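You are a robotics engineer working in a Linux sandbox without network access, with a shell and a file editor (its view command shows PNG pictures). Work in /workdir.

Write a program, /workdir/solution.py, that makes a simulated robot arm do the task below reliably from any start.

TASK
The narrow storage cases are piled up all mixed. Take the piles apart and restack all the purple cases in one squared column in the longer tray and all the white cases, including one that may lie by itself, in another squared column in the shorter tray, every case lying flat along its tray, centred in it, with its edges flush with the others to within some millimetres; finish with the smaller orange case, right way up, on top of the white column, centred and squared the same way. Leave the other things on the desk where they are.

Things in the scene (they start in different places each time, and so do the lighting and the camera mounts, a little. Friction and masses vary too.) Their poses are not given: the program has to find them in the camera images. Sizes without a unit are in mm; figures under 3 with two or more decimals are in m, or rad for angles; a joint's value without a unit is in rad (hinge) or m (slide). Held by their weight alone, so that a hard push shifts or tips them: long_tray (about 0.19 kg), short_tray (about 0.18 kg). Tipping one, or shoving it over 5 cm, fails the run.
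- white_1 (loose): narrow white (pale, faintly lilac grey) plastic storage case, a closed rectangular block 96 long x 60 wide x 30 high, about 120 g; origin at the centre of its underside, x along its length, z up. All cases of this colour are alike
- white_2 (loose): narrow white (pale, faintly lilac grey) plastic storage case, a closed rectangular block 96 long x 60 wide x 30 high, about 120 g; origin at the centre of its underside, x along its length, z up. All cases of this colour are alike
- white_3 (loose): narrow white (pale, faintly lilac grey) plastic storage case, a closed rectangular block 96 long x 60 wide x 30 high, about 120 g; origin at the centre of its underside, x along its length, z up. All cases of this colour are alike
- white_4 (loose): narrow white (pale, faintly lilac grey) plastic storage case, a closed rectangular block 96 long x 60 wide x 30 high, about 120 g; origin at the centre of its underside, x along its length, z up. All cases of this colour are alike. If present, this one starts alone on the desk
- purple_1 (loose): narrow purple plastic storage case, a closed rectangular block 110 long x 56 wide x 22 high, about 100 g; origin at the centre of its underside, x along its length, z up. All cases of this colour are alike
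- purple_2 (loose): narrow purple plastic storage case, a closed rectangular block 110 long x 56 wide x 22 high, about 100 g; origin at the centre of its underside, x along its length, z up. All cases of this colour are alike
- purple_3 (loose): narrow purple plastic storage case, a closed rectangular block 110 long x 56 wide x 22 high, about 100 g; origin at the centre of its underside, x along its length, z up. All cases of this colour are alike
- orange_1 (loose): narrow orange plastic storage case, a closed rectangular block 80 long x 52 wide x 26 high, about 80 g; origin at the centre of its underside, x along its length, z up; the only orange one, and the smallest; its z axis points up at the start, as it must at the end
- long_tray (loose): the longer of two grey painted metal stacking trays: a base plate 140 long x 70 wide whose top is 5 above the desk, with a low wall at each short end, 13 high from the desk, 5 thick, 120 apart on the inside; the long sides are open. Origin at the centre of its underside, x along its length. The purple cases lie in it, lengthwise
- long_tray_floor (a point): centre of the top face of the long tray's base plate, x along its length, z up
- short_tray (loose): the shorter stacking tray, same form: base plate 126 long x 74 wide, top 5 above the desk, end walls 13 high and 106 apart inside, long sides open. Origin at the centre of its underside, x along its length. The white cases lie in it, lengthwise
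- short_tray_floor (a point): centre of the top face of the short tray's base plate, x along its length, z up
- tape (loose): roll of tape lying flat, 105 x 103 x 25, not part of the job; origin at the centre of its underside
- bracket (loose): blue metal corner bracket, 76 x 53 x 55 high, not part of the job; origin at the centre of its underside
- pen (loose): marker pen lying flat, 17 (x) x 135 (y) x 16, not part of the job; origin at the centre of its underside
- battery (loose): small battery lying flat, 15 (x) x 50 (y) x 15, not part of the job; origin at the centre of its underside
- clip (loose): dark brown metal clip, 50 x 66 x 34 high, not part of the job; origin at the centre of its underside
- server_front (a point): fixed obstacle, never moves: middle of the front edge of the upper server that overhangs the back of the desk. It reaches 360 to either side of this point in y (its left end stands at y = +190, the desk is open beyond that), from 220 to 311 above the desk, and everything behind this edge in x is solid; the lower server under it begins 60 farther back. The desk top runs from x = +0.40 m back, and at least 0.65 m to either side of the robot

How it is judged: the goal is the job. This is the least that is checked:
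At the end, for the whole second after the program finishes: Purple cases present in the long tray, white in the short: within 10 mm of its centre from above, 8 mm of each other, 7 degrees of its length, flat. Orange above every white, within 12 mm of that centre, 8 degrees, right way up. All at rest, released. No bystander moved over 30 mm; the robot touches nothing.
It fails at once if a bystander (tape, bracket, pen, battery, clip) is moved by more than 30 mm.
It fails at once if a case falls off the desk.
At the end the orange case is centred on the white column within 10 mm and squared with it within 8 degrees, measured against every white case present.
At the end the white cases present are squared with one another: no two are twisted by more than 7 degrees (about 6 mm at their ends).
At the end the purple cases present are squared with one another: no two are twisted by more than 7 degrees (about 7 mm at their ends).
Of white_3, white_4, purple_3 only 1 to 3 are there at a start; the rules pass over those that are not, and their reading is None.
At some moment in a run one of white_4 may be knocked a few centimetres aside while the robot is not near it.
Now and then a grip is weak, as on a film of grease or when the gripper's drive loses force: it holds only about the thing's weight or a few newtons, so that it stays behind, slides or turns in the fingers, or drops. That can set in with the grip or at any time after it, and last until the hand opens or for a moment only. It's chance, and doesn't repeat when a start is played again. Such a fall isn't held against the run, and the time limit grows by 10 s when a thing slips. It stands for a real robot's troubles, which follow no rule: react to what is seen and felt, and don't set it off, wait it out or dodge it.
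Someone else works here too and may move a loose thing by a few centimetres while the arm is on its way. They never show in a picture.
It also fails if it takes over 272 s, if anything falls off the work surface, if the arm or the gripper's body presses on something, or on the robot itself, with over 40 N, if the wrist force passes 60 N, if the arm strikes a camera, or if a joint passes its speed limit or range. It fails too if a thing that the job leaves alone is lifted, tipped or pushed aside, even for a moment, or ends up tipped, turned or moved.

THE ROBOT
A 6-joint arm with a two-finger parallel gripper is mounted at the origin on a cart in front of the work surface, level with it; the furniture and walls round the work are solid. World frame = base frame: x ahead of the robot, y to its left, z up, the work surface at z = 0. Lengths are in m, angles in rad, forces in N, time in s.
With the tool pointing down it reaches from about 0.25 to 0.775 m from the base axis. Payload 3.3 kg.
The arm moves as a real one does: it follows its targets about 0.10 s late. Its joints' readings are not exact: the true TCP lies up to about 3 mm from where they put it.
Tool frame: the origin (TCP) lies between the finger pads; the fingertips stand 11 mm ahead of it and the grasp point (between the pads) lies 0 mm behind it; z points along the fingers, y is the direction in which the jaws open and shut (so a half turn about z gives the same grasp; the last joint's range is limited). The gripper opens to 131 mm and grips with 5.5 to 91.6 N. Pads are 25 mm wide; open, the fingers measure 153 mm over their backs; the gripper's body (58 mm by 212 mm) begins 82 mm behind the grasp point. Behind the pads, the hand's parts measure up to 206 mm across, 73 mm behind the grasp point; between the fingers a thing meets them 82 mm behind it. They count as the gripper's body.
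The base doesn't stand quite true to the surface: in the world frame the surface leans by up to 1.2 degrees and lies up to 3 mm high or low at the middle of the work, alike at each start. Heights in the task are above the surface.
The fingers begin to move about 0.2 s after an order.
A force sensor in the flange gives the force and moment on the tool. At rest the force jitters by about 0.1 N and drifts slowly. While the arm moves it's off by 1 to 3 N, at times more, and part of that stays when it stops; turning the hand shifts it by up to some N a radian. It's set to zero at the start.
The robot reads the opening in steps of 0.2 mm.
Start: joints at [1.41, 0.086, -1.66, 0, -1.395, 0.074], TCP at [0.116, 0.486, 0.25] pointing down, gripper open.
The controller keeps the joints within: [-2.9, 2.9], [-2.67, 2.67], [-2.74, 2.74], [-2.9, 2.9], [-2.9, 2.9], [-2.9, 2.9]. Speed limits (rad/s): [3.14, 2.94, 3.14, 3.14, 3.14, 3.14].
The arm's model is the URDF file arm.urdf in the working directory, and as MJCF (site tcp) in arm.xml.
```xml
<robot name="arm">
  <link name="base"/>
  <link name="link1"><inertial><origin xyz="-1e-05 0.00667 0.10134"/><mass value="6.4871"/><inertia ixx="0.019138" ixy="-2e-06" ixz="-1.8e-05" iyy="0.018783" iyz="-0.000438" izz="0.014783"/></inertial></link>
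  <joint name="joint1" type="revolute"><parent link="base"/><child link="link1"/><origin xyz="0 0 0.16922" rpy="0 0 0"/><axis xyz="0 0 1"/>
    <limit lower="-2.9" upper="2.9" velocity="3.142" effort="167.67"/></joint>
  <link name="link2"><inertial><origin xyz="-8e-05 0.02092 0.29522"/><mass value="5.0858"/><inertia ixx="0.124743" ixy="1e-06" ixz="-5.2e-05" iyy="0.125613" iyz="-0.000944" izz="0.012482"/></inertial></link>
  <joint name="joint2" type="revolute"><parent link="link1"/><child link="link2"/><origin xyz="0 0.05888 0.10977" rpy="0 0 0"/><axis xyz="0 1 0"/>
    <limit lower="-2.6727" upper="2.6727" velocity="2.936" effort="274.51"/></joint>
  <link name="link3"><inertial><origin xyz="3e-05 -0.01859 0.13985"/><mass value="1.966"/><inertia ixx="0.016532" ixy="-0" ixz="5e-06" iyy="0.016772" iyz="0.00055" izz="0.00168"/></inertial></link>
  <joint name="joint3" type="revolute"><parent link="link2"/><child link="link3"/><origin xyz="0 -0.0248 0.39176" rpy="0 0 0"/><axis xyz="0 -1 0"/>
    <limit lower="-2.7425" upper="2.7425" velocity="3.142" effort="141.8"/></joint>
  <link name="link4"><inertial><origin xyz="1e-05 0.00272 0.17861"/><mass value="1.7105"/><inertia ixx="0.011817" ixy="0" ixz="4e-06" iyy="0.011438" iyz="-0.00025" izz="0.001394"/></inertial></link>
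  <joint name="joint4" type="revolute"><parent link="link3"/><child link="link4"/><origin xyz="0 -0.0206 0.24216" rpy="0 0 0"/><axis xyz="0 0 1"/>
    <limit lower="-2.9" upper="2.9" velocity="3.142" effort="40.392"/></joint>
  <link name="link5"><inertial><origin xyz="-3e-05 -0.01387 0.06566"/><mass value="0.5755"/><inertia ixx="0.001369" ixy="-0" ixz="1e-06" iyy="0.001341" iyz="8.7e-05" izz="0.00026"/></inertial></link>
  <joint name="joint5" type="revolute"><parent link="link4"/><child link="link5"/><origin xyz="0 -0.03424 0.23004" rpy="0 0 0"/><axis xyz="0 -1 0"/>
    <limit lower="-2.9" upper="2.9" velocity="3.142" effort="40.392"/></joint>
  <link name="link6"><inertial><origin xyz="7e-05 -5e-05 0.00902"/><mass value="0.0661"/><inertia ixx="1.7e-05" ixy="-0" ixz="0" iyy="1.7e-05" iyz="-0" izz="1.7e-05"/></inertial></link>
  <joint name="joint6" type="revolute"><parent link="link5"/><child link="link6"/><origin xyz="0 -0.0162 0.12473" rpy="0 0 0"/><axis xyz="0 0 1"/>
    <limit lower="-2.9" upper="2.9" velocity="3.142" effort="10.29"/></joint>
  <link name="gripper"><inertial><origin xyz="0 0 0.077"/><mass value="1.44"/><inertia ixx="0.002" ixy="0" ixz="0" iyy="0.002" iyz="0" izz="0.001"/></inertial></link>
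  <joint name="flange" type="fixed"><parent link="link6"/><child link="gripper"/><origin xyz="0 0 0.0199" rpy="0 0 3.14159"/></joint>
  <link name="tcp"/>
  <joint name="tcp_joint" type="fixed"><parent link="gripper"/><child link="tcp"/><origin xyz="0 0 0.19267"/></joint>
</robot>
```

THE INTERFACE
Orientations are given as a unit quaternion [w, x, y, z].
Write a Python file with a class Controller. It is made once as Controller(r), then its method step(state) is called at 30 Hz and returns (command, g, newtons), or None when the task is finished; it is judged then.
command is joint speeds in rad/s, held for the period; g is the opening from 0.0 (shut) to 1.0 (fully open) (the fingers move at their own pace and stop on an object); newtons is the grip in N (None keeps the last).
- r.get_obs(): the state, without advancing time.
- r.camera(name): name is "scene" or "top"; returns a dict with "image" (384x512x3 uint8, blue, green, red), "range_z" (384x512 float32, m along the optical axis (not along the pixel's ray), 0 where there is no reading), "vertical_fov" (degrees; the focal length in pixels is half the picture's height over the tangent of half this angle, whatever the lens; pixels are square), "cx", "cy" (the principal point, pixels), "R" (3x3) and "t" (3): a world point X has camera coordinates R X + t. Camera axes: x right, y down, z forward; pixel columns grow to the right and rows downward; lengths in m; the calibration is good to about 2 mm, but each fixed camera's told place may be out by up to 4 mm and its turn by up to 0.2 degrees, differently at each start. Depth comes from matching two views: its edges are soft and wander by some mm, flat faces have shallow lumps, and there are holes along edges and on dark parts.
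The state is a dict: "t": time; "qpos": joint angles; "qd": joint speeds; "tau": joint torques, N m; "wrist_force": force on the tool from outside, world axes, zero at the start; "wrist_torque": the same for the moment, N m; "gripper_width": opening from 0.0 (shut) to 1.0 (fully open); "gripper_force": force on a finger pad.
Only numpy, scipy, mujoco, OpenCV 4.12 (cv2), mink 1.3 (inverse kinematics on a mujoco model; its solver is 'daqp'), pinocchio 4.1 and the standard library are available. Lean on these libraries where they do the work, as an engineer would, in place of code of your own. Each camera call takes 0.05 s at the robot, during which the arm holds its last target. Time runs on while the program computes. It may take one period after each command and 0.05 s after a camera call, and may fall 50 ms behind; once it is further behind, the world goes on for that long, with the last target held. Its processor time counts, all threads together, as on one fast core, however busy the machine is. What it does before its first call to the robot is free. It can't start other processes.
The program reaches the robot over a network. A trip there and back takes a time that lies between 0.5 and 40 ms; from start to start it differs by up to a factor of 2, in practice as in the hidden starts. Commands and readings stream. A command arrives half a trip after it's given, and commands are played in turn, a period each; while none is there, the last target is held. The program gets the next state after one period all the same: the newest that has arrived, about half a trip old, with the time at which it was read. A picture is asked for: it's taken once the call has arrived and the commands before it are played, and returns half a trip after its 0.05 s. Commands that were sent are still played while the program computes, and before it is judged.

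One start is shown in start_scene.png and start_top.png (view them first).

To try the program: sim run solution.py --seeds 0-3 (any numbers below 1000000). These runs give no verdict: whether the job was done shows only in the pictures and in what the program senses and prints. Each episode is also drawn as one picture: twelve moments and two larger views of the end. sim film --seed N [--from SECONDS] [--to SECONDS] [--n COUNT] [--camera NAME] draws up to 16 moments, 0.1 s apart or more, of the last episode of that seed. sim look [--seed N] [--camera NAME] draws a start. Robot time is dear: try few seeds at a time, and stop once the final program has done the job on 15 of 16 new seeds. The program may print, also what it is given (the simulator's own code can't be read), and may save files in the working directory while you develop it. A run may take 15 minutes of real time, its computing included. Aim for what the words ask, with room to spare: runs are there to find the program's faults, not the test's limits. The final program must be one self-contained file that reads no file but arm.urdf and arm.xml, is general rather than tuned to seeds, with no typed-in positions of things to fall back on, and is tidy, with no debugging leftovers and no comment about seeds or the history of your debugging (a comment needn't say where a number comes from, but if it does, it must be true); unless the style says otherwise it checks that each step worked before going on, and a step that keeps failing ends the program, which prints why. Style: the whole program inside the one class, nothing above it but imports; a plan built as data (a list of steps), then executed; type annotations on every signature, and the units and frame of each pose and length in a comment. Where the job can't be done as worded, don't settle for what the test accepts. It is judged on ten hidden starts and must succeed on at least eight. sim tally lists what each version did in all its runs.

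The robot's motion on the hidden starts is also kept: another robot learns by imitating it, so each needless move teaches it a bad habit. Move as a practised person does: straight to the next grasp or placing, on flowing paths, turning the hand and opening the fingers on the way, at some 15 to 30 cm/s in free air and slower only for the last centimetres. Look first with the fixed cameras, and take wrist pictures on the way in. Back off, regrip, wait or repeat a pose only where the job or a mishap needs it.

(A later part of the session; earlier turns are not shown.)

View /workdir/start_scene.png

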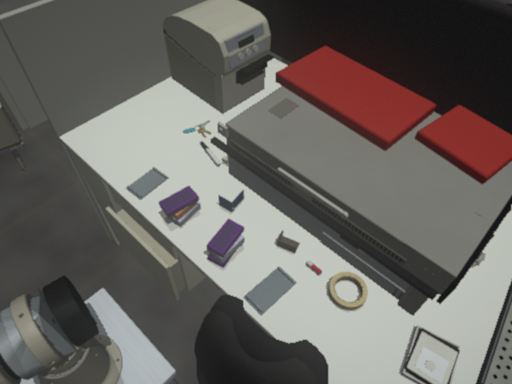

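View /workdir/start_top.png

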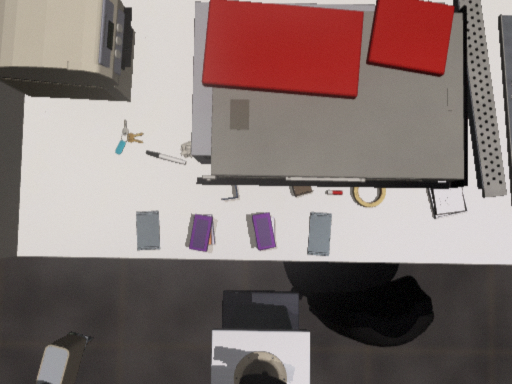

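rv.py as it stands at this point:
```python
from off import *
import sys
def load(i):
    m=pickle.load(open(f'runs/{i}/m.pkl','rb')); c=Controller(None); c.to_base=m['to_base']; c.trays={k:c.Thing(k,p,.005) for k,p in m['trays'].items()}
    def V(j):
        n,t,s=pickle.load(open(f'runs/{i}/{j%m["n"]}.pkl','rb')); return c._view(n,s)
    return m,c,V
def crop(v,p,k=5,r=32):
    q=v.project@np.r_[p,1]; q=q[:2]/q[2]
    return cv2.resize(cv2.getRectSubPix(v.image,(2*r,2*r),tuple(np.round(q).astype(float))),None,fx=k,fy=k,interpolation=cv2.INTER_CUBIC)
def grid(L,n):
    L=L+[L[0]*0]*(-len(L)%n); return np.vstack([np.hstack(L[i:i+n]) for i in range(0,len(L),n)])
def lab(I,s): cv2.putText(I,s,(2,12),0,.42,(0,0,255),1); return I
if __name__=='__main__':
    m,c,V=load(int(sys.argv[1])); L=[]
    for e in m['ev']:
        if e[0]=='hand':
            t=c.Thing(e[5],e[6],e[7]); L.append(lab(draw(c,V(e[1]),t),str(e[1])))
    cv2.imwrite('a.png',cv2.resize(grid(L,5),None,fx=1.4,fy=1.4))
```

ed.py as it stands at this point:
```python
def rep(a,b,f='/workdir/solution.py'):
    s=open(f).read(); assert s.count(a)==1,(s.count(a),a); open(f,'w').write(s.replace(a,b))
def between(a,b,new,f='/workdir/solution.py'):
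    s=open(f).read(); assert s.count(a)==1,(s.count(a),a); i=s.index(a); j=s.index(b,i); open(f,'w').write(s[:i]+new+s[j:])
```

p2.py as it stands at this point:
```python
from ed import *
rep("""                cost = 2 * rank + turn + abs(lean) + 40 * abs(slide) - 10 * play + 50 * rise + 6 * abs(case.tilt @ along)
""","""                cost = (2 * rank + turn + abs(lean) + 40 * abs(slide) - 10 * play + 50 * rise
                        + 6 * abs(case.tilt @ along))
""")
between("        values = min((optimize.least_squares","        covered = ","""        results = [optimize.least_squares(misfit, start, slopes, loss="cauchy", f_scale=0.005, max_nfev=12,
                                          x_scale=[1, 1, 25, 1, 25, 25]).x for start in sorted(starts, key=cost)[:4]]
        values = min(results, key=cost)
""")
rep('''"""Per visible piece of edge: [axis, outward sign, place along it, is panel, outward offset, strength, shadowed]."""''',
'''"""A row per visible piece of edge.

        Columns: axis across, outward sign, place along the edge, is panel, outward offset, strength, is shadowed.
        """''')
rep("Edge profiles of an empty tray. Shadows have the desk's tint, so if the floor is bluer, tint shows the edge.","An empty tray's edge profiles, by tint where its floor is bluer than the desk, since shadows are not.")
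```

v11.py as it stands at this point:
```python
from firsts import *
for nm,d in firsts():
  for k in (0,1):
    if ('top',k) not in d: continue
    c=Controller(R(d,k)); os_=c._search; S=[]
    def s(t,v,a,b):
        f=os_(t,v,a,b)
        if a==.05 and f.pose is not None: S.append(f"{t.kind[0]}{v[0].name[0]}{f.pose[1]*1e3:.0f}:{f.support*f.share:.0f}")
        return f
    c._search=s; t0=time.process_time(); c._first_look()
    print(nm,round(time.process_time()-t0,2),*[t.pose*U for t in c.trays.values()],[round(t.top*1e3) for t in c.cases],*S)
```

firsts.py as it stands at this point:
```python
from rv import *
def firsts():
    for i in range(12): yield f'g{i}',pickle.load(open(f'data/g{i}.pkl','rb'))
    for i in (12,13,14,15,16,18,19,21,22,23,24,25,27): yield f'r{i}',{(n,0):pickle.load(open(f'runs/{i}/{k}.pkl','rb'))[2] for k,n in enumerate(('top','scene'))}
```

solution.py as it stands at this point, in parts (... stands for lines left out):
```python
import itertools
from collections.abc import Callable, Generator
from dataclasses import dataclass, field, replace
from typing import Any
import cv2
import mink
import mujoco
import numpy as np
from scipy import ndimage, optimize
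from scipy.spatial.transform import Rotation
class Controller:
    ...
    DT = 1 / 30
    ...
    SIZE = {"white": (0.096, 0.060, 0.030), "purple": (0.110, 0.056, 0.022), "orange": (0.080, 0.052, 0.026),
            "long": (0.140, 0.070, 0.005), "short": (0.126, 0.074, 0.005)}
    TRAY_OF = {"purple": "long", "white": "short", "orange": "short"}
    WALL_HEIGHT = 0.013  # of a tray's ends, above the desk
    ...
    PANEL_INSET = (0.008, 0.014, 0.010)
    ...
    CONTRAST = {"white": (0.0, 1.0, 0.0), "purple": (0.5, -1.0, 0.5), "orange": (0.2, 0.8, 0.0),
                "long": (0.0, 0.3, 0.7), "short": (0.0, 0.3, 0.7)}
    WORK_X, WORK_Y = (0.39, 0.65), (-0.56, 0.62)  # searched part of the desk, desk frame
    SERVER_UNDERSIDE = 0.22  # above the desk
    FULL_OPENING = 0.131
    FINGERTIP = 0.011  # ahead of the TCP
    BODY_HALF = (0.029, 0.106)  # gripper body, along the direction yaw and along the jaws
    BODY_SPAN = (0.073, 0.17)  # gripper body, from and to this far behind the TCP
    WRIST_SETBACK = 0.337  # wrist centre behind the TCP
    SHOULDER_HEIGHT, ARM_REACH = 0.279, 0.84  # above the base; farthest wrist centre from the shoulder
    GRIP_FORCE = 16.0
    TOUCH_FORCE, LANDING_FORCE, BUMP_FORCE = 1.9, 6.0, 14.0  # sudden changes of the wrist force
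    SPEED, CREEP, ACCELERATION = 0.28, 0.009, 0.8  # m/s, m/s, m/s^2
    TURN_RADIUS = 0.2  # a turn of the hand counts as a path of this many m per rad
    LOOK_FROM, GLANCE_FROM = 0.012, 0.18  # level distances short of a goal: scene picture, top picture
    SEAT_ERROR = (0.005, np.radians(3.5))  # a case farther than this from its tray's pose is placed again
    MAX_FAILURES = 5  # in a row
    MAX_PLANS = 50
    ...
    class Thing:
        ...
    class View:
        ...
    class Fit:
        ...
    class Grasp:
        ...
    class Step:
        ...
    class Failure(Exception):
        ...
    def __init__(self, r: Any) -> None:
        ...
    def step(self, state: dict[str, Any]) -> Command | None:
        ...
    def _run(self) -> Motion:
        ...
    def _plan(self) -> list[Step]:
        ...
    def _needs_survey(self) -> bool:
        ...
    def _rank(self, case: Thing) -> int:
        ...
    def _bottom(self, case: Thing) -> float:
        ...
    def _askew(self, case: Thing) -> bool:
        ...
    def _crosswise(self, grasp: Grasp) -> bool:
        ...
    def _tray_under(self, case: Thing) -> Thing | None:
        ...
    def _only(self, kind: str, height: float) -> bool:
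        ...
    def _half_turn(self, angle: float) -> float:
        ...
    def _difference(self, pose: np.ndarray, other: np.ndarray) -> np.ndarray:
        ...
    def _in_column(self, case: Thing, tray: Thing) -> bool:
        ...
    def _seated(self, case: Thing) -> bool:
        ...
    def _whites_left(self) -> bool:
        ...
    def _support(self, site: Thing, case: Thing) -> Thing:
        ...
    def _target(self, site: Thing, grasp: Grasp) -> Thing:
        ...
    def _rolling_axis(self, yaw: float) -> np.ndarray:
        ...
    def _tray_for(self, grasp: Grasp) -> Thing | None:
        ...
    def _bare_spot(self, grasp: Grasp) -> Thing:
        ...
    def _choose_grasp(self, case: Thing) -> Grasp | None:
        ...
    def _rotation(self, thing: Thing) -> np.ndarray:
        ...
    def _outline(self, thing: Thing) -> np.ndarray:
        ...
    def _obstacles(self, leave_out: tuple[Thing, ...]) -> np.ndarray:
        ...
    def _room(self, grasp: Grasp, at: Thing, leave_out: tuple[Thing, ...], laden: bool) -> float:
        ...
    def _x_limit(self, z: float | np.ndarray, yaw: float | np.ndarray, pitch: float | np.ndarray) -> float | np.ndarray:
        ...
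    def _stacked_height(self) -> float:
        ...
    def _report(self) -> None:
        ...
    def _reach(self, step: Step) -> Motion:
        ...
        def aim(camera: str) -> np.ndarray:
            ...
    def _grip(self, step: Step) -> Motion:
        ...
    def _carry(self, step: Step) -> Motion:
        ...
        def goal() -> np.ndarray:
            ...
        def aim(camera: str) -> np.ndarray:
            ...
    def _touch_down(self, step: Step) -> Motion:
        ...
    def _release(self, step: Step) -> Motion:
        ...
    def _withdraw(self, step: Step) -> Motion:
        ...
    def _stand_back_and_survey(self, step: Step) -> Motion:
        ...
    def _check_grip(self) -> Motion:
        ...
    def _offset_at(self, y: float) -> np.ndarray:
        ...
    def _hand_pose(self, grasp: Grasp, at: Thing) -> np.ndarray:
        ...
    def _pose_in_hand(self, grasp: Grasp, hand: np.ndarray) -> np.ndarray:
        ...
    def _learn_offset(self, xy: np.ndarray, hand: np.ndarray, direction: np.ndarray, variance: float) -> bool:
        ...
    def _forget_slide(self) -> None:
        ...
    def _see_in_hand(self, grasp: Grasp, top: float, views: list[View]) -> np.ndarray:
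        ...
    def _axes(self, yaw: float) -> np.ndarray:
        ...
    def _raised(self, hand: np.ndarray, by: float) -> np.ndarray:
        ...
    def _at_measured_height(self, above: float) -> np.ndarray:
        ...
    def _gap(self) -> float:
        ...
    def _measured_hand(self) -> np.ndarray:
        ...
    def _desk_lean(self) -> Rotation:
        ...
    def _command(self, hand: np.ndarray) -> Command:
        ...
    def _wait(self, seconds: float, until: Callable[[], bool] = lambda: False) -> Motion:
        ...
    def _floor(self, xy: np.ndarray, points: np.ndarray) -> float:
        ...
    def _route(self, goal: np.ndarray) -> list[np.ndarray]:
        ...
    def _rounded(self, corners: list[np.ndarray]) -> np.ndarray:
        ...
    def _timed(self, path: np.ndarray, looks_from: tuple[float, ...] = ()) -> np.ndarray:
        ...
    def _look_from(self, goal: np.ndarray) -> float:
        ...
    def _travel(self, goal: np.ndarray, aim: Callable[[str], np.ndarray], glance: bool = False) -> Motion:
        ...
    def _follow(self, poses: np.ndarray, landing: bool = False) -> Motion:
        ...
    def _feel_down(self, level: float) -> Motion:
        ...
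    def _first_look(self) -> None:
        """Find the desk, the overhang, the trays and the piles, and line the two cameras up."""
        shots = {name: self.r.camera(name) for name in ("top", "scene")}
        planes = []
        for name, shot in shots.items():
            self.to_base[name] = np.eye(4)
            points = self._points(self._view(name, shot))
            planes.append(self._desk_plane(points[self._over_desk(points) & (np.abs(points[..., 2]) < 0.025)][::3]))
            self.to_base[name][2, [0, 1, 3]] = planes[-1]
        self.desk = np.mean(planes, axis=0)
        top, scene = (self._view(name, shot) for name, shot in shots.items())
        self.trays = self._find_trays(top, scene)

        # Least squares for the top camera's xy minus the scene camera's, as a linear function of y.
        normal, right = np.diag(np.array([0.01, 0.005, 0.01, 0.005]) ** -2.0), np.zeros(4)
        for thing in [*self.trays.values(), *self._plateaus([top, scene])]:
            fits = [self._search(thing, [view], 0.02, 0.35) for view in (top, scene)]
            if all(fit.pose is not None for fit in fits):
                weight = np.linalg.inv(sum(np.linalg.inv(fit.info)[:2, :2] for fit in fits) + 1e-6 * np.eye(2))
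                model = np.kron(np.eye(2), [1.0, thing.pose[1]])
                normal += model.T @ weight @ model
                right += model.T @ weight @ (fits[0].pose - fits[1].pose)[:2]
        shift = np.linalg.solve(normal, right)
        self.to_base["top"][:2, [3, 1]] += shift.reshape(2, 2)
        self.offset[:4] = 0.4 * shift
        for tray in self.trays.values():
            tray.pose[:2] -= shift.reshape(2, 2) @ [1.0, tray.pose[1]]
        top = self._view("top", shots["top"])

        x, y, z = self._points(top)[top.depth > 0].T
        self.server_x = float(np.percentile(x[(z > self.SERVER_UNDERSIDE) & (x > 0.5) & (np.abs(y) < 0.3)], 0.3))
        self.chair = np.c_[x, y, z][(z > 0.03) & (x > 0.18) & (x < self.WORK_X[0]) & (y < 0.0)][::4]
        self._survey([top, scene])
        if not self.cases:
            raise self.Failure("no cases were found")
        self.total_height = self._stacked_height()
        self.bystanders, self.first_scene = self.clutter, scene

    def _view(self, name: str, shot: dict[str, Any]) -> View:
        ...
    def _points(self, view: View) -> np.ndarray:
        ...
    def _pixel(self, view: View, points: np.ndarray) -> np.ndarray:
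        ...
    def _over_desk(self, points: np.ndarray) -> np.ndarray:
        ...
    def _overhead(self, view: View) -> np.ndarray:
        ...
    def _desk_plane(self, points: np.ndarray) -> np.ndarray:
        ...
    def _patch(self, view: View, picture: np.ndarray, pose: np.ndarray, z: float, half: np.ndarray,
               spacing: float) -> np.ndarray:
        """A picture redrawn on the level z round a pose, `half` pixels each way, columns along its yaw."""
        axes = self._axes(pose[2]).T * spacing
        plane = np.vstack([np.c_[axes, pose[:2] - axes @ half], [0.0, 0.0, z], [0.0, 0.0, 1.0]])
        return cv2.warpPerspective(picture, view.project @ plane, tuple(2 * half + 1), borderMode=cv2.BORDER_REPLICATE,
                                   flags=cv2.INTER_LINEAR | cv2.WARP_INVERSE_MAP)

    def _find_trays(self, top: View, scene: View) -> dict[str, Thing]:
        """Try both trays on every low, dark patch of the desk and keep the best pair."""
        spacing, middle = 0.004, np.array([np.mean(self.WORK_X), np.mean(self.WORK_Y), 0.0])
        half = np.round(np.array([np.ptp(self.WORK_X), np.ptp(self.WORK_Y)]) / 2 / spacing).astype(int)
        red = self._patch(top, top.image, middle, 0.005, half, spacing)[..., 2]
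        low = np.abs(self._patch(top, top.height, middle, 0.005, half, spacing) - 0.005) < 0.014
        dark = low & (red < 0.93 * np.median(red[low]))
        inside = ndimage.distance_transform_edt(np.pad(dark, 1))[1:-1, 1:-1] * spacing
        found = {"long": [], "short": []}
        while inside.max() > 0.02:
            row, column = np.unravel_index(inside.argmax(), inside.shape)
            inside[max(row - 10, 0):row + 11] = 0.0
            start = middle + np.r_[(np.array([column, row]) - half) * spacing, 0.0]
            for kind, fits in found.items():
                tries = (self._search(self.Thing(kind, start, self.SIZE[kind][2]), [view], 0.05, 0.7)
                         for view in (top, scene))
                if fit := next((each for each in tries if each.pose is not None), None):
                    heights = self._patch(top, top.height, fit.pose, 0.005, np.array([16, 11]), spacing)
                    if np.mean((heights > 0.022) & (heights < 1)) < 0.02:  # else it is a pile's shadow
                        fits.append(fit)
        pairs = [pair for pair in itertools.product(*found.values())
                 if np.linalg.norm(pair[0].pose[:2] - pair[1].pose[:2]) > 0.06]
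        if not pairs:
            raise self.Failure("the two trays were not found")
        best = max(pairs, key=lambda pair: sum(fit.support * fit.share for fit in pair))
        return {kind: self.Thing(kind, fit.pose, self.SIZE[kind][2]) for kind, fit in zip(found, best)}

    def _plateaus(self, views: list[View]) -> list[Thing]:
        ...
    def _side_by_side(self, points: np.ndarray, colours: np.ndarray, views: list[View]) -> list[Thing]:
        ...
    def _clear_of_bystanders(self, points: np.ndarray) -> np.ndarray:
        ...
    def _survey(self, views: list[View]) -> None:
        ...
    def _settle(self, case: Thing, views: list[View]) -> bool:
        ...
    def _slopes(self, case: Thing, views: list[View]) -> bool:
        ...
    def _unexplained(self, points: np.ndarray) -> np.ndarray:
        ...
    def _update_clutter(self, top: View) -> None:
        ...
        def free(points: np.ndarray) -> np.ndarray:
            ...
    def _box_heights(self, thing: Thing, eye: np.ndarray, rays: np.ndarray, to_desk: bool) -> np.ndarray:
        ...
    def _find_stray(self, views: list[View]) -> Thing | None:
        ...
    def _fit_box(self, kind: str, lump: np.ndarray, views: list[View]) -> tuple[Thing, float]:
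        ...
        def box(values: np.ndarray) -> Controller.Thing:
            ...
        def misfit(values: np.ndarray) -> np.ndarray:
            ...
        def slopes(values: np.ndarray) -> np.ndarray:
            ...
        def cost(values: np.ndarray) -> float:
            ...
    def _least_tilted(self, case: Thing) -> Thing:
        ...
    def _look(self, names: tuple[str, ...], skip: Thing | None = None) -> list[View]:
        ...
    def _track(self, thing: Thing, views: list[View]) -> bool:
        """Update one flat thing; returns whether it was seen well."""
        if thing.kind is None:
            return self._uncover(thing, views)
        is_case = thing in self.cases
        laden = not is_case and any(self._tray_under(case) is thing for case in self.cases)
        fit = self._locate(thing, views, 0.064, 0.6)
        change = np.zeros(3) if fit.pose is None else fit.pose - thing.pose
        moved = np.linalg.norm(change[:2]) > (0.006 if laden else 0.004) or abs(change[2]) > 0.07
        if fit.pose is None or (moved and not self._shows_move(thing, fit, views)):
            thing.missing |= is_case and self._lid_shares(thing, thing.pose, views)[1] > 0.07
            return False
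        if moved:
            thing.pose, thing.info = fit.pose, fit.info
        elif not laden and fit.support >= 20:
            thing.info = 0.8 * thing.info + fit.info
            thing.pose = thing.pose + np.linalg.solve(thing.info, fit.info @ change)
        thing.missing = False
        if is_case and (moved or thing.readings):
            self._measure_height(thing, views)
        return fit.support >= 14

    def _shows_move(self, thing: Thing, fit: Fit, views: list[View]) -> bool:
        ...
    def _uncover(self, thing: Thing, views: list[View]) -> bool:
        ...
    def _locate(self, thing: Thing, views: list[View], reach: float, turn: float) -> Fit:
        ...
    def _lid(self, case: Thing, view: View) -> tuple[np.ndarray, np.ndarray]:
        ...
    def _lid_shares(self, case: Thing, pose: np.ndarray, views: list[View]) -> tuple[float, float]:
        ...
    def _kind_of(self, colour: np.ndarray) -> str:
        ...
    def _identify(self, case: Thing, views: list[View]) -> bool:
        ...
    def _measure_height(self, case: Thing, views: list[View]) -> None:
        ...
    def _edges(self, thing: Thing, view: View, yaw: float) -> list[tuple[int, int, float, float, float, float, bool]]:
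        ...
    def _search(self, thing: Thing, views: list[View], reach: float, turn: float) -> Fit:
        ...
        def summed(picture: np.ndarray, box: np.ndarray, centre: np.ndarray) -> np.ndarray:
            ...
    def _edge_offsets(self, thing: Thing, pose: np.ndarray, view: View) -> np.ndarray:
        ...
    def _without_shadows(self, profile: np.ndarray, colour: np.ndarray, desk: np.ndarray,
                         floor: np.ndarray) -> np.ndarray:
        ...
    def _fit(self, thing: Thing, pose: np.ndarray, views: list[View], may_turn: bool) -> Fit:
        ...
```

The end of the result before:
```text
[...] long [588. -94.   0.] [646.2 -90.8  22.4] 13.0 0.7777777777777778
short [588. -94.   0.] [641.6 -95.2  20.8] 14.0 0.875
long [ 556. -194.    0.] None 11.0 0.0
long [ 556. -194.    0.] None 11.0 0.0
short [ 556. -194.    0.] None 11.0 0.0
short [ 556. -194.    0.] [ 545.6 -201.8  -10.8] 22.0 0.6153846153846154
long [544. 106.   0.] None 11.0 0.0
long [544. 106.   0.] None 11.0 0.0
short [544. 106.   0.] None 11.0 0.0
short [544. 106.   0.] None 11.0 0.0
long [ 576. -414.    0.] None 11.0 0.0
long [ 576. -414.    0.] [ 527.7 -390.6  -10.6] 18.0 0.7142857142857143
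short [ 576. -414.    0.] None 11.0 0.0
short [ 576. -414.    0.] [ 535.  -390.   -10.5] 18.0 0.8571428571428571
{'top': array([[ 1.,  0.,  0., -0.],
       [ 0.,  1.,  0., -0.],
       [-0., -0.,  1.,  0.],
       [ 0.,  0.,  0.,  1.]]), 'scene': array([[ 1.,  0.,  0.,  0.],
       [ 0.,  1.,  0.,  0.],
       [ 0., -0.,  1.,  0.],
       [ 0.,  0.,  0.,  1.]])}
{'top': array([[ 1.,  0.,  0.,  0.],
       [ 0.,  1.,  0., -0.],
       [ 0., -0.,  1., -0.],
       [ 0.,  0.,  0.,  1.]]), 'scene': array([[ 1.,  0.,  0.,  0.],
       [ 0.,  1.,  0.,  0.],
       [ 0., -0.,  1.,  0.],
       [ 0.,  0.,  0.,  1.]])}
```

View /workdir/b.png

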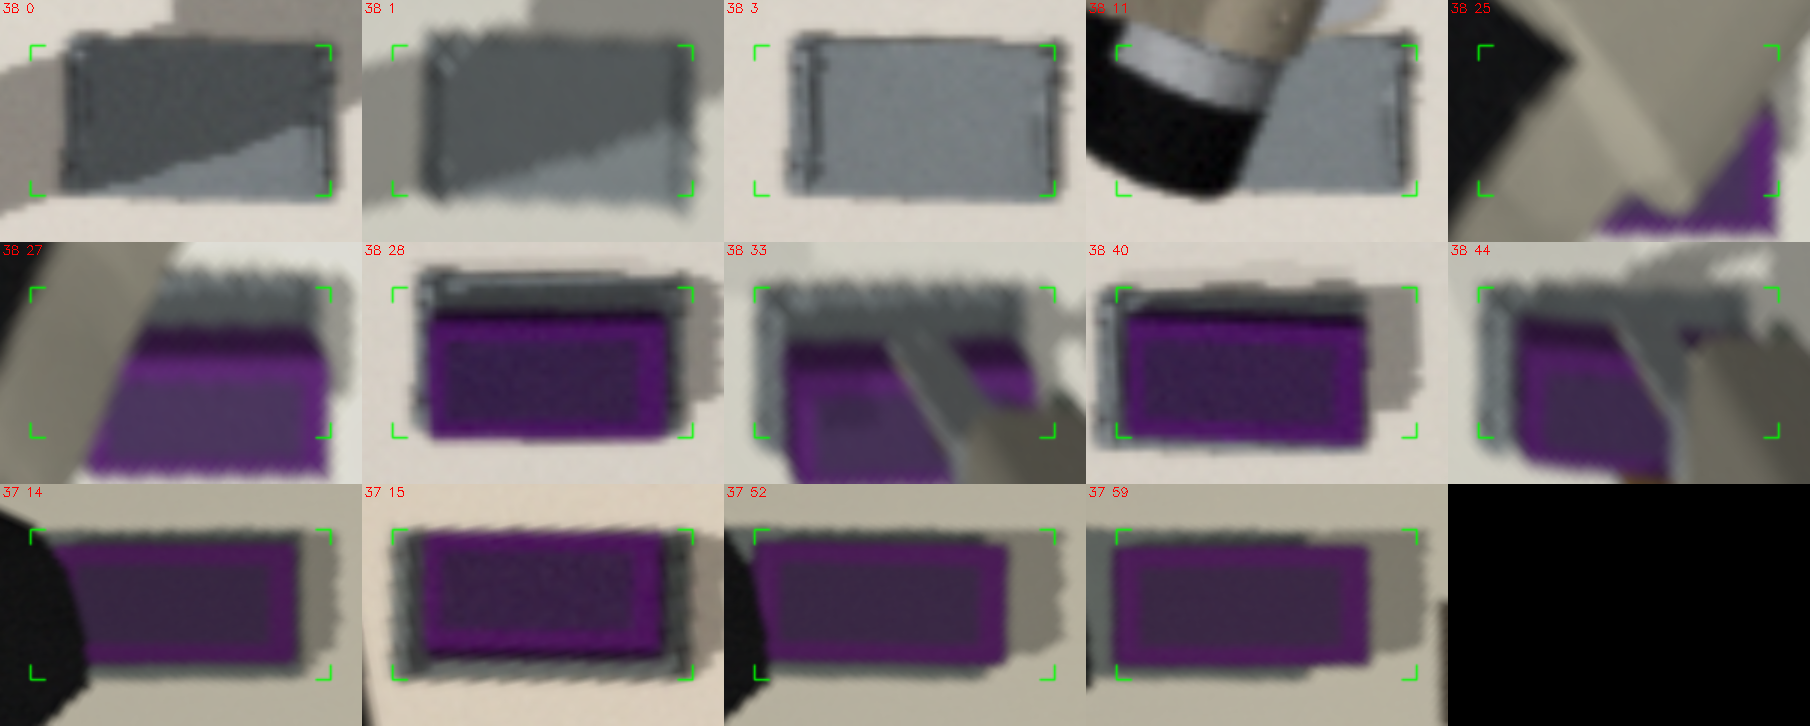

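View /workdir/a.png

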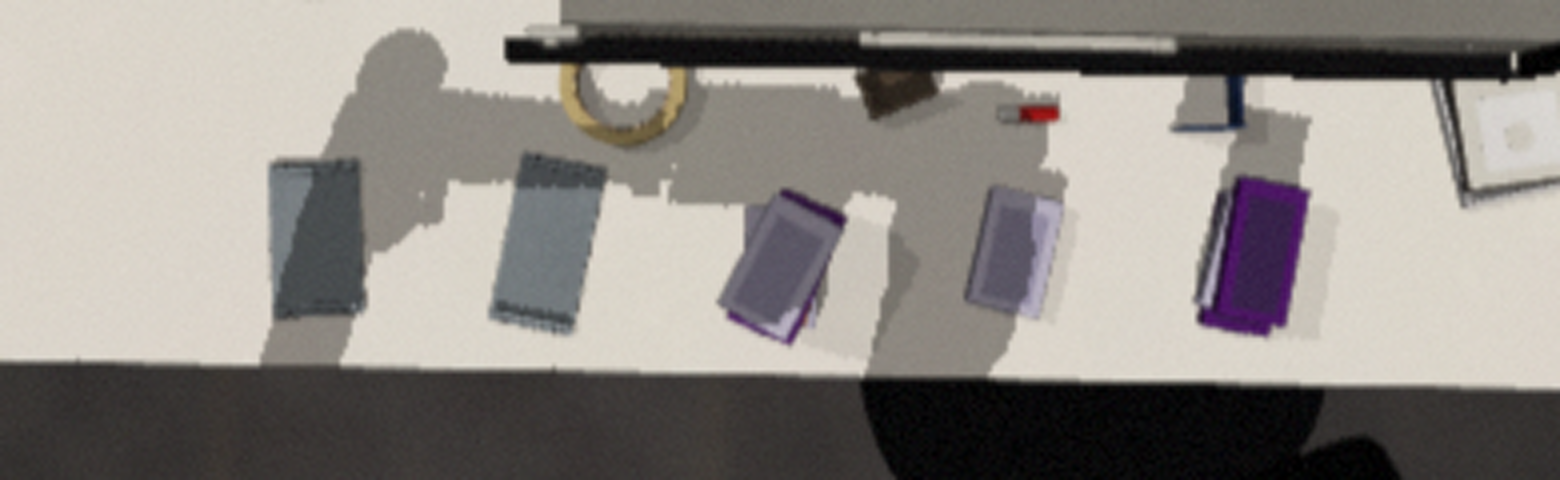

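```bash
cd /workdir && cat grab.py; ls data; cat > v17.py <<'E'
from rv import *
from multiprocessing import Pool
from collections import Counter
def one(i):
    m,c,V=load(i); out=[]; VV={}
    T=[e for e in m['ev'] if e[0]=='track']
    for k in c.trays:
        E=[e for e in T if e[2]==k]; p=m['trays'][k] if i!=37 else E[0][6]
        j0=0 if i==37 else max([e[1] for e in E if np.linalg.norm(e[6][:2]-p[:2])>.004],default=0)+1
        for e in E:
            j=e[1]
            if j<=max(j0,1): continue
            laden=any(x[1]==j and x[2] not in c.trays and np.linalg.norm(x[6][:2]-p[:2])<.05 for x in T) or any(x[0]=='hand' and x[1]<=j and np.linalg.norm(x[6][:2]-p[:2])<.02 for x in m['ev'])
            v=V(j); t=c.Thing(k,p.copy(),.005); f=c._locate(t,[v],.064,.6)
            d=None if f.pose is None else (f.pose-p)*U
            bad=d is not None and (np.linalg.norm(d[:2])>(6 if laden else 4) or abs(d[2])>4) and f.support>=14 and f.share>.5
            out.append((v.name,laden,'bad' if bad else 'none' if d is None else 'ok',i,j,k,round(p[1]*1e3),d,f.support,round(f.share,2)))
    return out
if __name__=='__main__':
    with Pool(4) as P: O=sum(P.map(one,[i for i in range(1,38) if i not in(4,25,7)]),[])
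    print(sorted(Counter(o[:3] for o in O).items()))
    for o in O:
        if o[2]=='bad' and not (o[3]==37 and o[0]=='scene'): print(o)
E
python v17.py
```

```text
import numpy as np, pickle, time, os
class Controller:
    def __init__(s, r):
        s.r=r; s.n=0
    def step(s, st):
        d={'st':st}
        for k in range(3):
            for c in ('top','scene'):
                d[c,k]=s.r.camera(c)
        i=len(os.listdir('data'))
        pickle.dump(d,open(f'data/g{i}.pkl','wb'))
        return None
g0.pkl
g1.pkl
g10.pkl
g11.pkl
g2.pkl
g3.pkl
g4.pkl
g5.pkl
g6.pkl
g7.pkl
g8.pkl
g9.pkl
probe.pkl
[(('scene', False, 'none'), 73), (('scene', False, 'ok'), 404), (('scene', True, 'bad'), 15), (('scene', True, 'none'), 478), (('scene', True, 'ok'), 1441), (('top', False, 'none'), 1), (('top', False, 'ok'), 215), (('top', True, 'none'), 253), (('top', True, 'ok'), 915)]
```

```bash
cd /workdir && cat > p2.py <<'E'
from ed import *
between("    def _find_trays(self","        pairs = [pair for pair",'''    def _dark_rectangles(self, top: View) -> list[np.ndarray]:
        """Rough poses of the low, tray-sized rectangles that are darker than the desk along all four sides."""
        spacing, middle = 0.004, np.array([np.mean(self.WORK_X) - 0.02, np.mean(self.WORK_Y), 0.0])
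        half = np.round(np.array([np.ptp(self.WORK_X), np.ptp(self.WORK_Y)]) / 2 / spacing).astype(int) + 10
        brightness = np.log(self._patch(top, top.image, middle, 0.005, half, spacing)[..., 2].astype(np.float32) + 8)
        height = self._patch(top, top.height, middle, 0.005, half, spacing)
        raised = ((height > 0.022) & (height < 1)).astype(np.float32)
        size = (np.array(self.SIZE["long"][:2]) + self.SIZE["short"][:2]) / 4
        grid = np.dstack(np.meshgrid(*[np.arange(-22, 23) * spacing] * 2))
        yaws, scores = np.arange(-0.6, 0.61, 0.1), []
        for yaw in yaws:
            local = grid @ self._axes(yaw).T
            contrasts = []
            for axis, sign in itertools.product((0, 1), (-1, 1)):
                beyond, beside = sign * local[..., axis] - size[axis], np.abs(local[..., 1 - axis]) < size[1 - axis]
                outer, inner = (beside & (np.abs(beyond - band) < 0.005) for band in (0.009, -0.009))
                contrasts.append(cv2.filter2D(brightness, -1, outer / outer.sum() - inner / inner.sum()))
            footprint = (np.abs(local) < size).all(axis=2)
            scores.append(np.min(contrasts, axis=0) * (cv2.filter2D(raised, -1, footprint / footprint.sum()) < 0.02))
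        score, turn, poses = np.max(scores, axis=0), np.argmax(scores, axis=0), []
        while score.max() > 0.04 and len(poses) < 3:
            row, column = np.unravel_index(score.argmax(), score.shape)
            poses.append(middle + np.r_[(np.array([column, row]) - half) * spacing, yaws[turn[row, column]]])
            score[max(row - 18, 0):row + 19] = 0.0
        return poses

    def _find_trays(self, top: View) -> dict[str, Thing]:
        """Try both trays on every dark rectangle and keep the pair that fits best."""
        starts, found = self._dark_rectangles(top), {}
        for kind in ("long", "short"):
            fits = [self._search(self.Thing(kind, start, self.SIZE[kind][2]), [top], 0.016, 0.2) for start in starts]
            found[kind] = [fit for fit in fits if fit.pose is not None]
''')
rep("self.trays = self._find_trays(top, scene)","self.trays = self._find_trays(top)")
rep("""        fit = self._locate(thing, views, 0.064, 0.6)
        change =""","""        if laden:  # from the side, the column and its shadow can pass for the tray's outline
            views = [view for view in views if view.name == "top"]
        fit = self._locate(thing, views, 0.064, 0.6) if views else self.Fit()
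        change =""")
E
python p2.py; mkdir -p data2; cat > grab.py <<'E'
import pickle, os, uuid
class Controller:
    def __init__(s, r): s.r=r
    def step(s, st):
        pickle.dump({(c,k):s.r.camera(c) for k in range(2) for c in ('top','scene')},open(f'data2/{uuid.uuid4().hex[:4]}.pkl','wb'))
E
cat > firsts.py <<'E'
from rv import *
import glob
def firsts():
    for i in range(12): yield f'g{i}',pickle.load(open(f'data/g{i}.pkl','rb'))
    for i in (13,16,18,19,21,22,23,24,25,27,28,30,31,36,37,38): yield f'r{i}',{(n,0):pickle.load(open(f'runs/{i}/{k}.pkl','rb'))[2] for k,n in enumerate(('top','scene'))}
    for p in sorted(glob.glob('data2/*.pkl')): yield p[6:10],pickle.load(open(p,'rb'))
E
cat > v11.py <<'E'
from firsts import *
L=[]
for nm,d in firsts():
  for k in (0,1):
    if ('top',k) not in d: continue
    c=Controller(R(d,k)); os_=c._search; S=[]
    def s(t,v,a,b):
        f=os_(t,v,a,b)
        if b==.2: S.append(f"{t.kind[0]}{t.pose[1]*1e3:.0f}:{f.support*f.share:.0f}")
        return f
    c._search=s; t0=time.process_time()
    try: c._first_look()
    except c.Failure as e: print(nm,'FAIL',e,*S); continue
    print(nm,round(time.process_time()-t0,2),*[(t.pose*U).round().astype(int) for t in c.trays.values()],[round(t.top*1e3) for t in c.cases],(c.offset[:4]/.4*1e3).round(1),*S)
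E
sim run grab.py --seeds 200-231 | tail -1; python v11.py
```

```text
32 run
g0 0.35 [476  -1  -4] [ 473 -382  -11] [108, 74, 30] [-4.2 -0.9  2.7 -3. ] l2:36 l-378:24 l-602:0 s2:0 s-378:42 s-602:0
g0 0.34 [476  -1  -4] [ 474 -382  -12] [108, 74, 30] [-4.2 -0.8  2.8 -2.4] l2:40 l-378:0 s2:0 s-378:38
g1 0.34 [ 463 -185    3] [459   4  -7] [78, 52, 30] [ 7.4  1.1 -0.6  6.9] l2:0 l-186:40 s2:42 s-186:0
g1 0.35 [ 463 -185    3] [459   4  -7] [78, 52, 30] [ 7.3  0.6 -0.5  6.8] l2:0 l-186:44 l-554:0 s2:42 s-186:0 s-554:0
g2 0.32 [457 381 -10] [462 196   4] [78, 74] [-1.4  1.  -5.2 -4.8] l190:30 l374:29 l278:0 s190:38 s374:0 s278:0
g2 0.31 [458 381 -10] [462 196   4] [78, 74] [-1.6  1.1 -5.2 -4.6] l374:32 l190:31 s374:0 s190:38
g3 0.34 [460 193   3] [470   0  11] [108, 74, 30] [-1.   3.8  0.1 -2.1] l194:37 l-2:0 s194:0 s-2:39
g3 0.36 [460 193   3] [470   0  11] [108, 74, 30] [-1.   3.8 -0.  -2. ] l194:39 l-2:0 l-382:0 s194:22 s-2:42 s-382:0
g4 0.34 [ 462 -186   -3] [473 380   3] [108, 74, 30] [ 0.5  6.3  1.6 -4.2] l-182:29 l378:22 s-182:0 s378:38
g4 0.34 [ 462 -186   -3] [473 380   3] [108, 74, 30] [ 0.2  5.9  1.6 -4.4] l-182:40 l378:23 s-182:0 s378:36
g5 0.33 [462   5   9] [475 379   0] [108, 74, 30] [-1.3  1.1 -4.7 -6.9] l366:27 l-2:39 s366:38 s-2:0
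g5 0.32 [461   5   9] [475 379   0] [108, 74, 30] [-1.5  1.1 -4.8 -7.5] l366:28 l-2:41 s366:39 s-2:0
g6 0.3 [ 475 -186    2] [471 191  -4] [78, 74] [ 5.2 -2.1  0.7  3.3] l190:19 l-186:40 l-366:0 s190:42 s-186:0 s-366:0
g6 0.3 [ 475 -186    2] [471 191  -4] [78, 74] [ 5.2 -2.   0.7  3.4] l190:0 l-186:44 s190:42 s-186:0
g7 0.33 [ 453 -183    7] [ 460 -374    6] [78, 52, 30] [ 8.2 -2.8 -1.6  0.7] l-374:23 l-186:36 s-374:34 s-186:0
g7 0.33 [ 453 -183    7] [ 460 -374    5] [78, 52, 30] [ 8.3 -2.8 -1.6  0.6] l-374:24 l-186:42 s-374:38 s-186:0
g8 0.33 [ 464 -379   -2] [ 464 -194    4] [108, 74, 30] [-4.3 -1.  -0.9  2.4] l-378:39 l-194:0 s-378:21 s-194:34
g8 0.38 [ 464 -379   -2] [ 464 -194    4] [108, 74, 30] [-4.6 -1.6 -0.6  2.8] l-378:39 l-194:0 s-378:21 s-194:34
g9 0.35 [479 377  10] [466   7   9] [108, 74, 30] [ 0.8 -0.4  0.7  1.5] l378:40 l6:0 l-158:0 s378:0 s6:38 s-158:0
g9 0.35 [479 377  10] [466   7   9] [108, 74, 30] [ 1.1 -0.3  0.7  1.4] l378:40 l6:23 l602:0 s378:0 s6:38 s602:0
g10 0.37 [474   1   7] [ 466 -381    1] [108, 74, 30] [-0.7 -1.3 -0.8 -1.9] l-382:0 l-2:40 s-382:32 s-2:0
g10 FAIL the two trays were not found l-382:0 l-2:36 s-382:0 s-2:0
g11 0.33 [473  -7  -7] [478 380  -9] [108, 74, 30] [0.4 3.9 5.2 2.7] l386:0 l-2:44 s386:42 s-2:0
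g11 0.35 [473  -7  -7] [477 380  -9] [108, 74, 30] [0.5 4.1 5.2 2.4] l386:0 l-2:44 s386:42 s-2:0
r13 0.31 [458 188  -1] [ 468 -194   -9] [108, 74] [ 2.  -2.4 -2.7 -6.6] l-194:23 l182:28 l414:0 s-194:42 s182:0 s414:0
r16 0.45 [ 466 -187    9] [ 461 -385   10] [108, 74, 30] [ 1.6 -5.7  5.3  0.4] l-378:22 l-178:44 l-302:0 s-378:42 s-178:0 s-302:0
r18 0.31 [464   4  -2] [468 194  -3] [78, 74] [-0.9  2.  -0.3 -0.1] l194:0 l2:32 s194:38 s2:0
r19 0.35 [470 191   7] [464   7   4] [78, 52, 30] [-2.3 -0.7 -4.1 10. ] l186:39 l2:0 s186:0 s2:39
r21 0.35 [ 460 -380    3] [ 461 -188   10] [108, 52, 30] [ 8.  -2.8  5.1 -2.9] l-374:40 l-182:0 s-374:0 s-182:42
r22 0.4 [ 458 -182  -10] [461 191  -7] [108, 74, 30] [-2.4  2.7 -0.7 -2.6] l190:18 l-178:44 s190:42 s-178:0
r23 0.39 [481 190 -11] [467 381   3] [108, 74] [ 0.2 -0.4  5.4 -0.7] l194:44 l386:33 l-278:0 s194:0 s386:38 s-278:0
r24 0.36 [473 382   5] [470 197  -3] [108, 74, 30] [3.9 4.6 3.4 0.5] l202:0 l382:44 s202:42 s382:0
r25 0.31 [477   1   7] [ 464 -377   -3] [78, 74] [-2.5 -3.  -5.2 -5.7] l-2:36 l-374:0 s-2:0 s-374:32
r27 0.32 [453   3   7] [ 464 -191    9] [108, 52] [ 2.9 -0.4 -2.7 -3.7] l-194:23 l-2:40 l-342:0 s-194:42 s-2:0 s-342:0
r28 0.35 [ 461 -189    1] [456  -6  -2] [78, 52, 30] [ 0.5 -3.8  1.5 -2. ] l-6:30 l-190:39 s-6:38 s-190:0
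r30 0.36 [471   1  -3] [ 467 -377    5] [108, 74, 30] [ 2.7  1.5 -2.3 -2.3] l-2:36 l-378:0 l98:0 s-2:0 s-378:34 s98:0
r31 0.38 [460 379   3] [470   5  -7] [108, 74, 30] [ 0.3  0.6  5.2 -3.3] l382:40 l10:19 s382:0 s10:35
r36 0.36 [463 195   3] [ 466 -379   -2] [108, 74, 30] [-7.8 -2.6 -1.5 -5.2] l190:39 l-382:23 l-282:0 s190:0 s-382:38 s-282:0
r37 0.36 [ 464 -379   10] [462  -5 -10] [78, 74, 30] [ 0.4  3.2 -1.1  2.4] l-2:24 l-382:36 l494:0 s-2:42 s-382:0 s494:0
r38 0.36 [480 188 -10] [480 377   4] [108, 74, 30] [-3.1  3.5 -4.  -1.7] l370:23 l182:44 l-590:0 s370:35 s182:0 s-590:0
1510 0.35 [471   1  -2] [ 456 -375  -11] [104, 74] [ 0.2 -1.6 -2.1 -2.7] l-374:34 l-2:44 l-586:0 s-374:32 s-2:0 s-586:0
1510 0.3 [471   1  -2] [ 456 -374  -11] [108, 74] [ 0.8  1.  -1.5 -0.1] l-374:0 l-2:36 s-374:35 s-2:0
1c0d 0.38 [480 377  10] [470 193   4] [78, 74] [-6.9 -0.7  6.   0.1] l386:32 l194:0 l-350:0 s386:0 s194:22 s-350:0
1c0d FAIL the two trays were not found l386:36 l194:0 l110:0 s386:0 s194:0 s110:0
2107 0.35 [ 458 -193    5] [480 194   3] [108, 74, 30] [-1.  -0.6  0.6 -2.3] l194:0 l-194:39 s194:42 s-194:0
2107 0.37 [ 458 -193    5] [480 194   3] [108, 74, 30] [-1.  -0.2  0.6 -2.3] l194:0 l-194:36 l-602:0 s194:39 s-194:0 s-602:0
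26fe 0.32 [460 377  -9] [479   1   4] [108, 52] [ 1.  -1.8  0.2  7.1] l2:0 l378:44 l-338:0 s2:42 s378:0 s-338:0
26fe 0.32 [461 377  -9] [479   1   4] [108, 52] [ 0.9 -1.8  0.1  7.1] l2:0 l378:44 l-306:0 s2:42 s378:0 s-306:0
3b7f 0.41 [459 198  -7] [ 457 -383   -1] [108, 74, 30] [ 1.6 -4.6 -1.3 -2.2] l-382:0 l194:42 s-382:42 s194:0
3b7f 0.34 [459 198  -7] [ 456 -383   -1] [108, 74, 30] [ 1.8 -4.3 -1.2 -2.4] l-382:0 l194:44 s-382:38 s194:0
41e0 0.31 [464 380  -9] [460  -1   2] [78, 74] [ 0.8  2.9 -0.7 -2.4] l374:44 l-2:28 l-306:0 s374:0 s-2:42 s-306:0
41e0 0.32 [464 380  -9] [460  -1   2] [78, 74] [ 0.9  2.5 -0.5 -2. ] l374:40 l-2:31 l-266:0 s374:0 s-2:42 s-266:0
48b1 0.4 [ 475 -380  -10] [465   0 -10] [108, 74, 30] [ 0.9 -3.5  8.6  5.2] l10:29 l-374:44 l-102:0 s10:42 s-374:0 s-102:0
48b1 0.35 [ 475 -380  -10] [465   0 -10] [108, 74, 30] [ 0.8 -3.9  8.7  5.7] l10:24 l-374:44 l-102:0 s10:41 s-374:0 s-102:0
53ff 0.31 [482 386 -11] [470   4  -4] [108, 74] [-6.8 -0.1  2.4  0.4] l390:44 l6:0 l586:0 s390:0 s6:42 s586:0
53ff 0.31 [482 386 -11] [470   4  -4] [104, 74] [-6.6 -0.   2.2 -0. ] l390:44 l6:0 s390:0 s6:42
5b47 0.35 [ 459 -386    4] [ 475 -188   -2] [78, 52, 30] [ 6.  -3.7 -3.3  2.7] l-190:0 l-390:40 l-114:0 s-190:32 s-390:0 s-114:0
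5b47 0.35 [ 459 -386    5] [ 475 -189   -2] [78, 52, 30] [ 6.3 -2.5 -2.9  4.7] l-190:0 l-390:44 l-294:0 s-190:35 s-390:0 s-294:0
65e8 0.31 [463  -5   7] [478 383  -5] [78, 74] [-1.4 -1.   3.3 -2. ] l386:23 l2:31 s386:38 s2:0
65e8 0.31 [463  -5   7] [478 383  -5] [78, 74] [-1.6 -0.4  3.2 -2. ] l386:0 l2:40 s386:42 s2:0
6745 0.36 [471 184  -1] [475   1 -10] [108, 74, 30] [ 5.4 -0.9 -1.   2.5] l182:38 l-2:0 s182:0 s-2:42
6745 0.34 [471 184  -1] [475   1 -10] [108, 74, 30] [ 5.5 -0.2 -1.1  2.1] l182:38 l-2:0 l-270:0 s182:0 s-2:42 s-270:0
688b 0.35 [ 458 -194   -7] [480   3  -8] [108, 52] [ 4.1 -1.9 -1.8  4.2] l-194:39 l2:0 l594:0 s-194:0 s2:25 s594:0
688b 0.3 [ 459 -194   -7] [480   3  -8] [108, 52] [ 3.9 -1.3 -1.8  4. ] l-194:38 l2:0 s-194:0 s2:28
8033 0.34 [457 383  -1] [455 195   0] [108, 74, 30] [ 0.7  6.7 -5.2 -1. ] l378:36 l190:0 l578:0 s378:0 s190:38 s578:0
8033 0.34 [458 384  -1] [455 195   0] [108, 74, 30] [ 0.6  6.5 -5.5 -1.9] l378:29 l190:0 s378:0 s190:42
83f5 0.31 [460   5  11] [460 191  -8] [108, 74] [-0.9  0.7 -0.5  0.9] l2:42 l190:25 s2:0 s190:41
83f5 0.31 [460   5  11] [460 191  -8] [108, 74] [-0.7  0.2 -0.5  0.5] l2:40 l190:31 s2:0 s190:32
8936 0.34 [ 466 -189   -8] [465 378  11] [78, 52, 30] [ 1.5  0.9 -0.5  2.4] l-186:40 l378:0 s-186:0 s378:38
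8936 0.34 [ 466 -189   -9] [464 378  11] [78, 56, 30] [ 1.8  2.1 -0.1  3.3] l-186:44 l378:0 s-186:0 s378:42
92cd 0.32 [472 185   6] [481  -2   3] [78, 74] [-4.1  4.1  2.   0.2] l186:36 l2:0 l98:0 s186:0 s2:42 s98:0
92cd 0.32 [472 185   6] [481  -2   3] [78, 74] [-4.1  3.7  1.9  0.5] l186:44 l2:0 l-302:0 s186:0 s2:42 s-302:0
9308 0.35 [ 469 -378   -7] [ 467 -196   10] [108, 74, 30] [ 3.5 -1.9  0.3  4.1] l-378:40 l-198:24 s-378:0 s-198:42
9308 0.42 [ 469 -378   -7] [ 466 -196   10] [108, 74, 30] [ 3.3 -2.5  0.1  3.4] l-378:39 l-194:0 s-378:0 s-194:34
95fb 0.35 [452 191 -10] [468 381  -9] [108, 74, 30] [ 4.1  2.9 -8.6  6. ] l374:0 l186:41 s374:42 s186:0
95fb 0.37 [452 191 -10] [468 381  -9] [108, 74, 30] [ 4.1  2.8 -8.5  6. ] l374:0 l186:43 l-590:0 s374:42 s186:0 s-590:0
9b32 0.32 [476 388  10] [ 473 -372   -9] [108, 74] [ 4.2 -1.4  0.7  0.4] l386:44 l-370:0 l-602:0 s386:0 s-370:42 s-602:0
9b32 0.3 [475 388  10] [ 474 -372   -9] [108, 74] [ 4.1 -1.6  0.8  0.7] l386:44 l-370:0 s386:0 s-370:42
9b59 0.35 [476 381   3] [ 473 -378   -8] [108, 74, 30] [-0.2 -3.8 -4.7  5.4] l-382:0 l378:40 l74:0 s-382:42 s378:0 s74:0
9b59 0.4 [476 381   3] [ 473 -378   -8] [108, 74, 30] [-0.1 -3.3 -4.5  5.7] l-382:0 l378:40 l-134:0 s-382:42 s378:0 s-134:0
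9d27 0.32 [ 469 -382   10] [466   8   8] [108, 52] [-1.2  1.4 -2.6 -3.9] l-378:36 l6:0 l406:0 s-378:0 s6:32 s406:0
9d27 0.32 [ 469 -382   10] [466   8   8] [108, 52] [-1.3  1.4 -2.7 -4.6] l-378:36 l6:0 l410:0 s-378:0 s6:38 s410:0
a5a6 0.35 [472 179  -6] [ 464 -390    0] [108, 78, 30] [ 0.1 -7.3  6.1  4.8] l186:44 l-386:30 s186:0 s-386:42
a5a6 0.35 [473 179  -6] [ 465 -390    0] [108, 74, 30] [-0.3 -7.3  5.9  5. ] l186:44 l-386:20 l-246:0 s186:0 s-386:42 s-246:0
a74c 0.4 [465 376  -7] [ 464 -195    6] [104, 74, 30] [-2.7  0.9  1.6 -1.2] l-194:0 l378:40 s-194:42 s378:0
a74c 0.36 [465 376  -6] [ 463 -195    7] [108, 74, 30] [-2.6  1.6  1.6 -1. ] l-194:22 l374:44 s-194:38 s374:0
adfe 0.32 [461 188  -1] [ 457 -381    4] [108, 52] [ 6.2 -2.  -0.4  1.1] l190:29 l-382:30 l342:0 s190:17 s-382:39 s342:0
adfe 0.39 [460 188  -1] [ 456 -381    4] [108, 52] [ 6.2 -1.7 -0.1  1.7] l190:44 l-378:24 l-138:0 s190:0 s-378:39 s-138:0
afa5 0.39 [ 472 -190    1] [471 195  10] [108, 74, 30] [ 0.7 -0.7  4.6  0.1] l-186:40 l198:24 s-186:0 s198:35
afa5 0.35 [ 472 -190    1] [471 195  10] [108, 74, 30] [ 0.8 -1.2  4.5  0.1] l-186:44 l198:0 s-186:0 s198:42
b153 0.3 [ 459 -196   -6] [480 381  -2] [108, 74] [ 1.  -1.2  2.   2.5] l382:26 l-194:41 s382:38 s-194:0
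b153 0.33 [ 459 -196   -6] [480 380  -2] [108, 74] [ 1.1 -0.8  2.   2.1] l382:21 l-194:43 l-346:0 s382:42 s-194:0 s-346:0
bb7a 0.36 [ 465 -377   11] [474 376  -9] [108, 74, 30] [-1.2 -0.6 -3.3 -0.3] l-378:40 l374:0 l-182:0 s-378:0 s374:38 s-182:0
bb7a 0.35 [ 465 -377   11] [474 376  -9] [108, 74, 30] [-1.1 -0.3 -3.4 -0.1] l-378:40 l370:26 s-378:0 s370:35
d461 0.33 [ 471 -195   -8] [485 379  -7] [78, 52, 30] [-10.3   3.3   2.8  -3.2] l-194:40 l378:23 s-194:0 s378:42
d461 0.35 [ 471 -195   -8] [485 379  -7] [78, 52, 30] [-10.2   3.4   2.7  -3.7] l-190:44 l378:21 s-190:0 s378:42
d4a1 0.33 [466   4  -4] [ 463 -192   10] [108, 52] [-1.7 -3.5  4.3  0.2] l-186:0 l10:37 l-106:0 s-186:39 s10:0 s-106:0
d4a1 0.32 [466   4  -5] [ 463 -191   10] [108, 52] [-1.6 -3.7  4.4  0.3] l-186:0 l6:36 l-342:0 s-186:42 s6:0 s-342:0
da6e 0.36 [469 186  -5] [475 377   0] [108, 74, 30] [ 4.8  1.7  1.2 -3.1] l378:0 l190:40 l-142:0 s378:34 s190:0 s-142:0
da6e 0.36 [468 186  -5] [475 376   0] [108, 74, 30] [ 4.8  2.   1.3 -3. ] l378:0 l190:40 s378:35 s190:0
f78f 0.37 [454 383   6] [464 198  10] [78, 52, 30] [1.9 3.5 0.2 4.6] l198:25 l382:40 s198:42 s382:0
f78f 0.35 [453 383   6] [464 198  10] [78, 52, 30] [1.9 3.1 0.2 4.4] l198:22 l382:34 s198:42 s382:0
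fffb 0.35 [465 184 -11] [ 472 -388   -6] [108, 52, 30] [ 2.5 -0.4  3.1  3.1] l190:40 l-386:0 l-310:0 s190:0 s-386:39 s-310:0
fffb 0.35 [465 184 -11] [ 472 -388   -6] [108, 52, 30] [ 2.4 -0.1  3.   3.1] l186:44 l-386:22 l-198:0 s186:0 s-386:42 s-198:0
```

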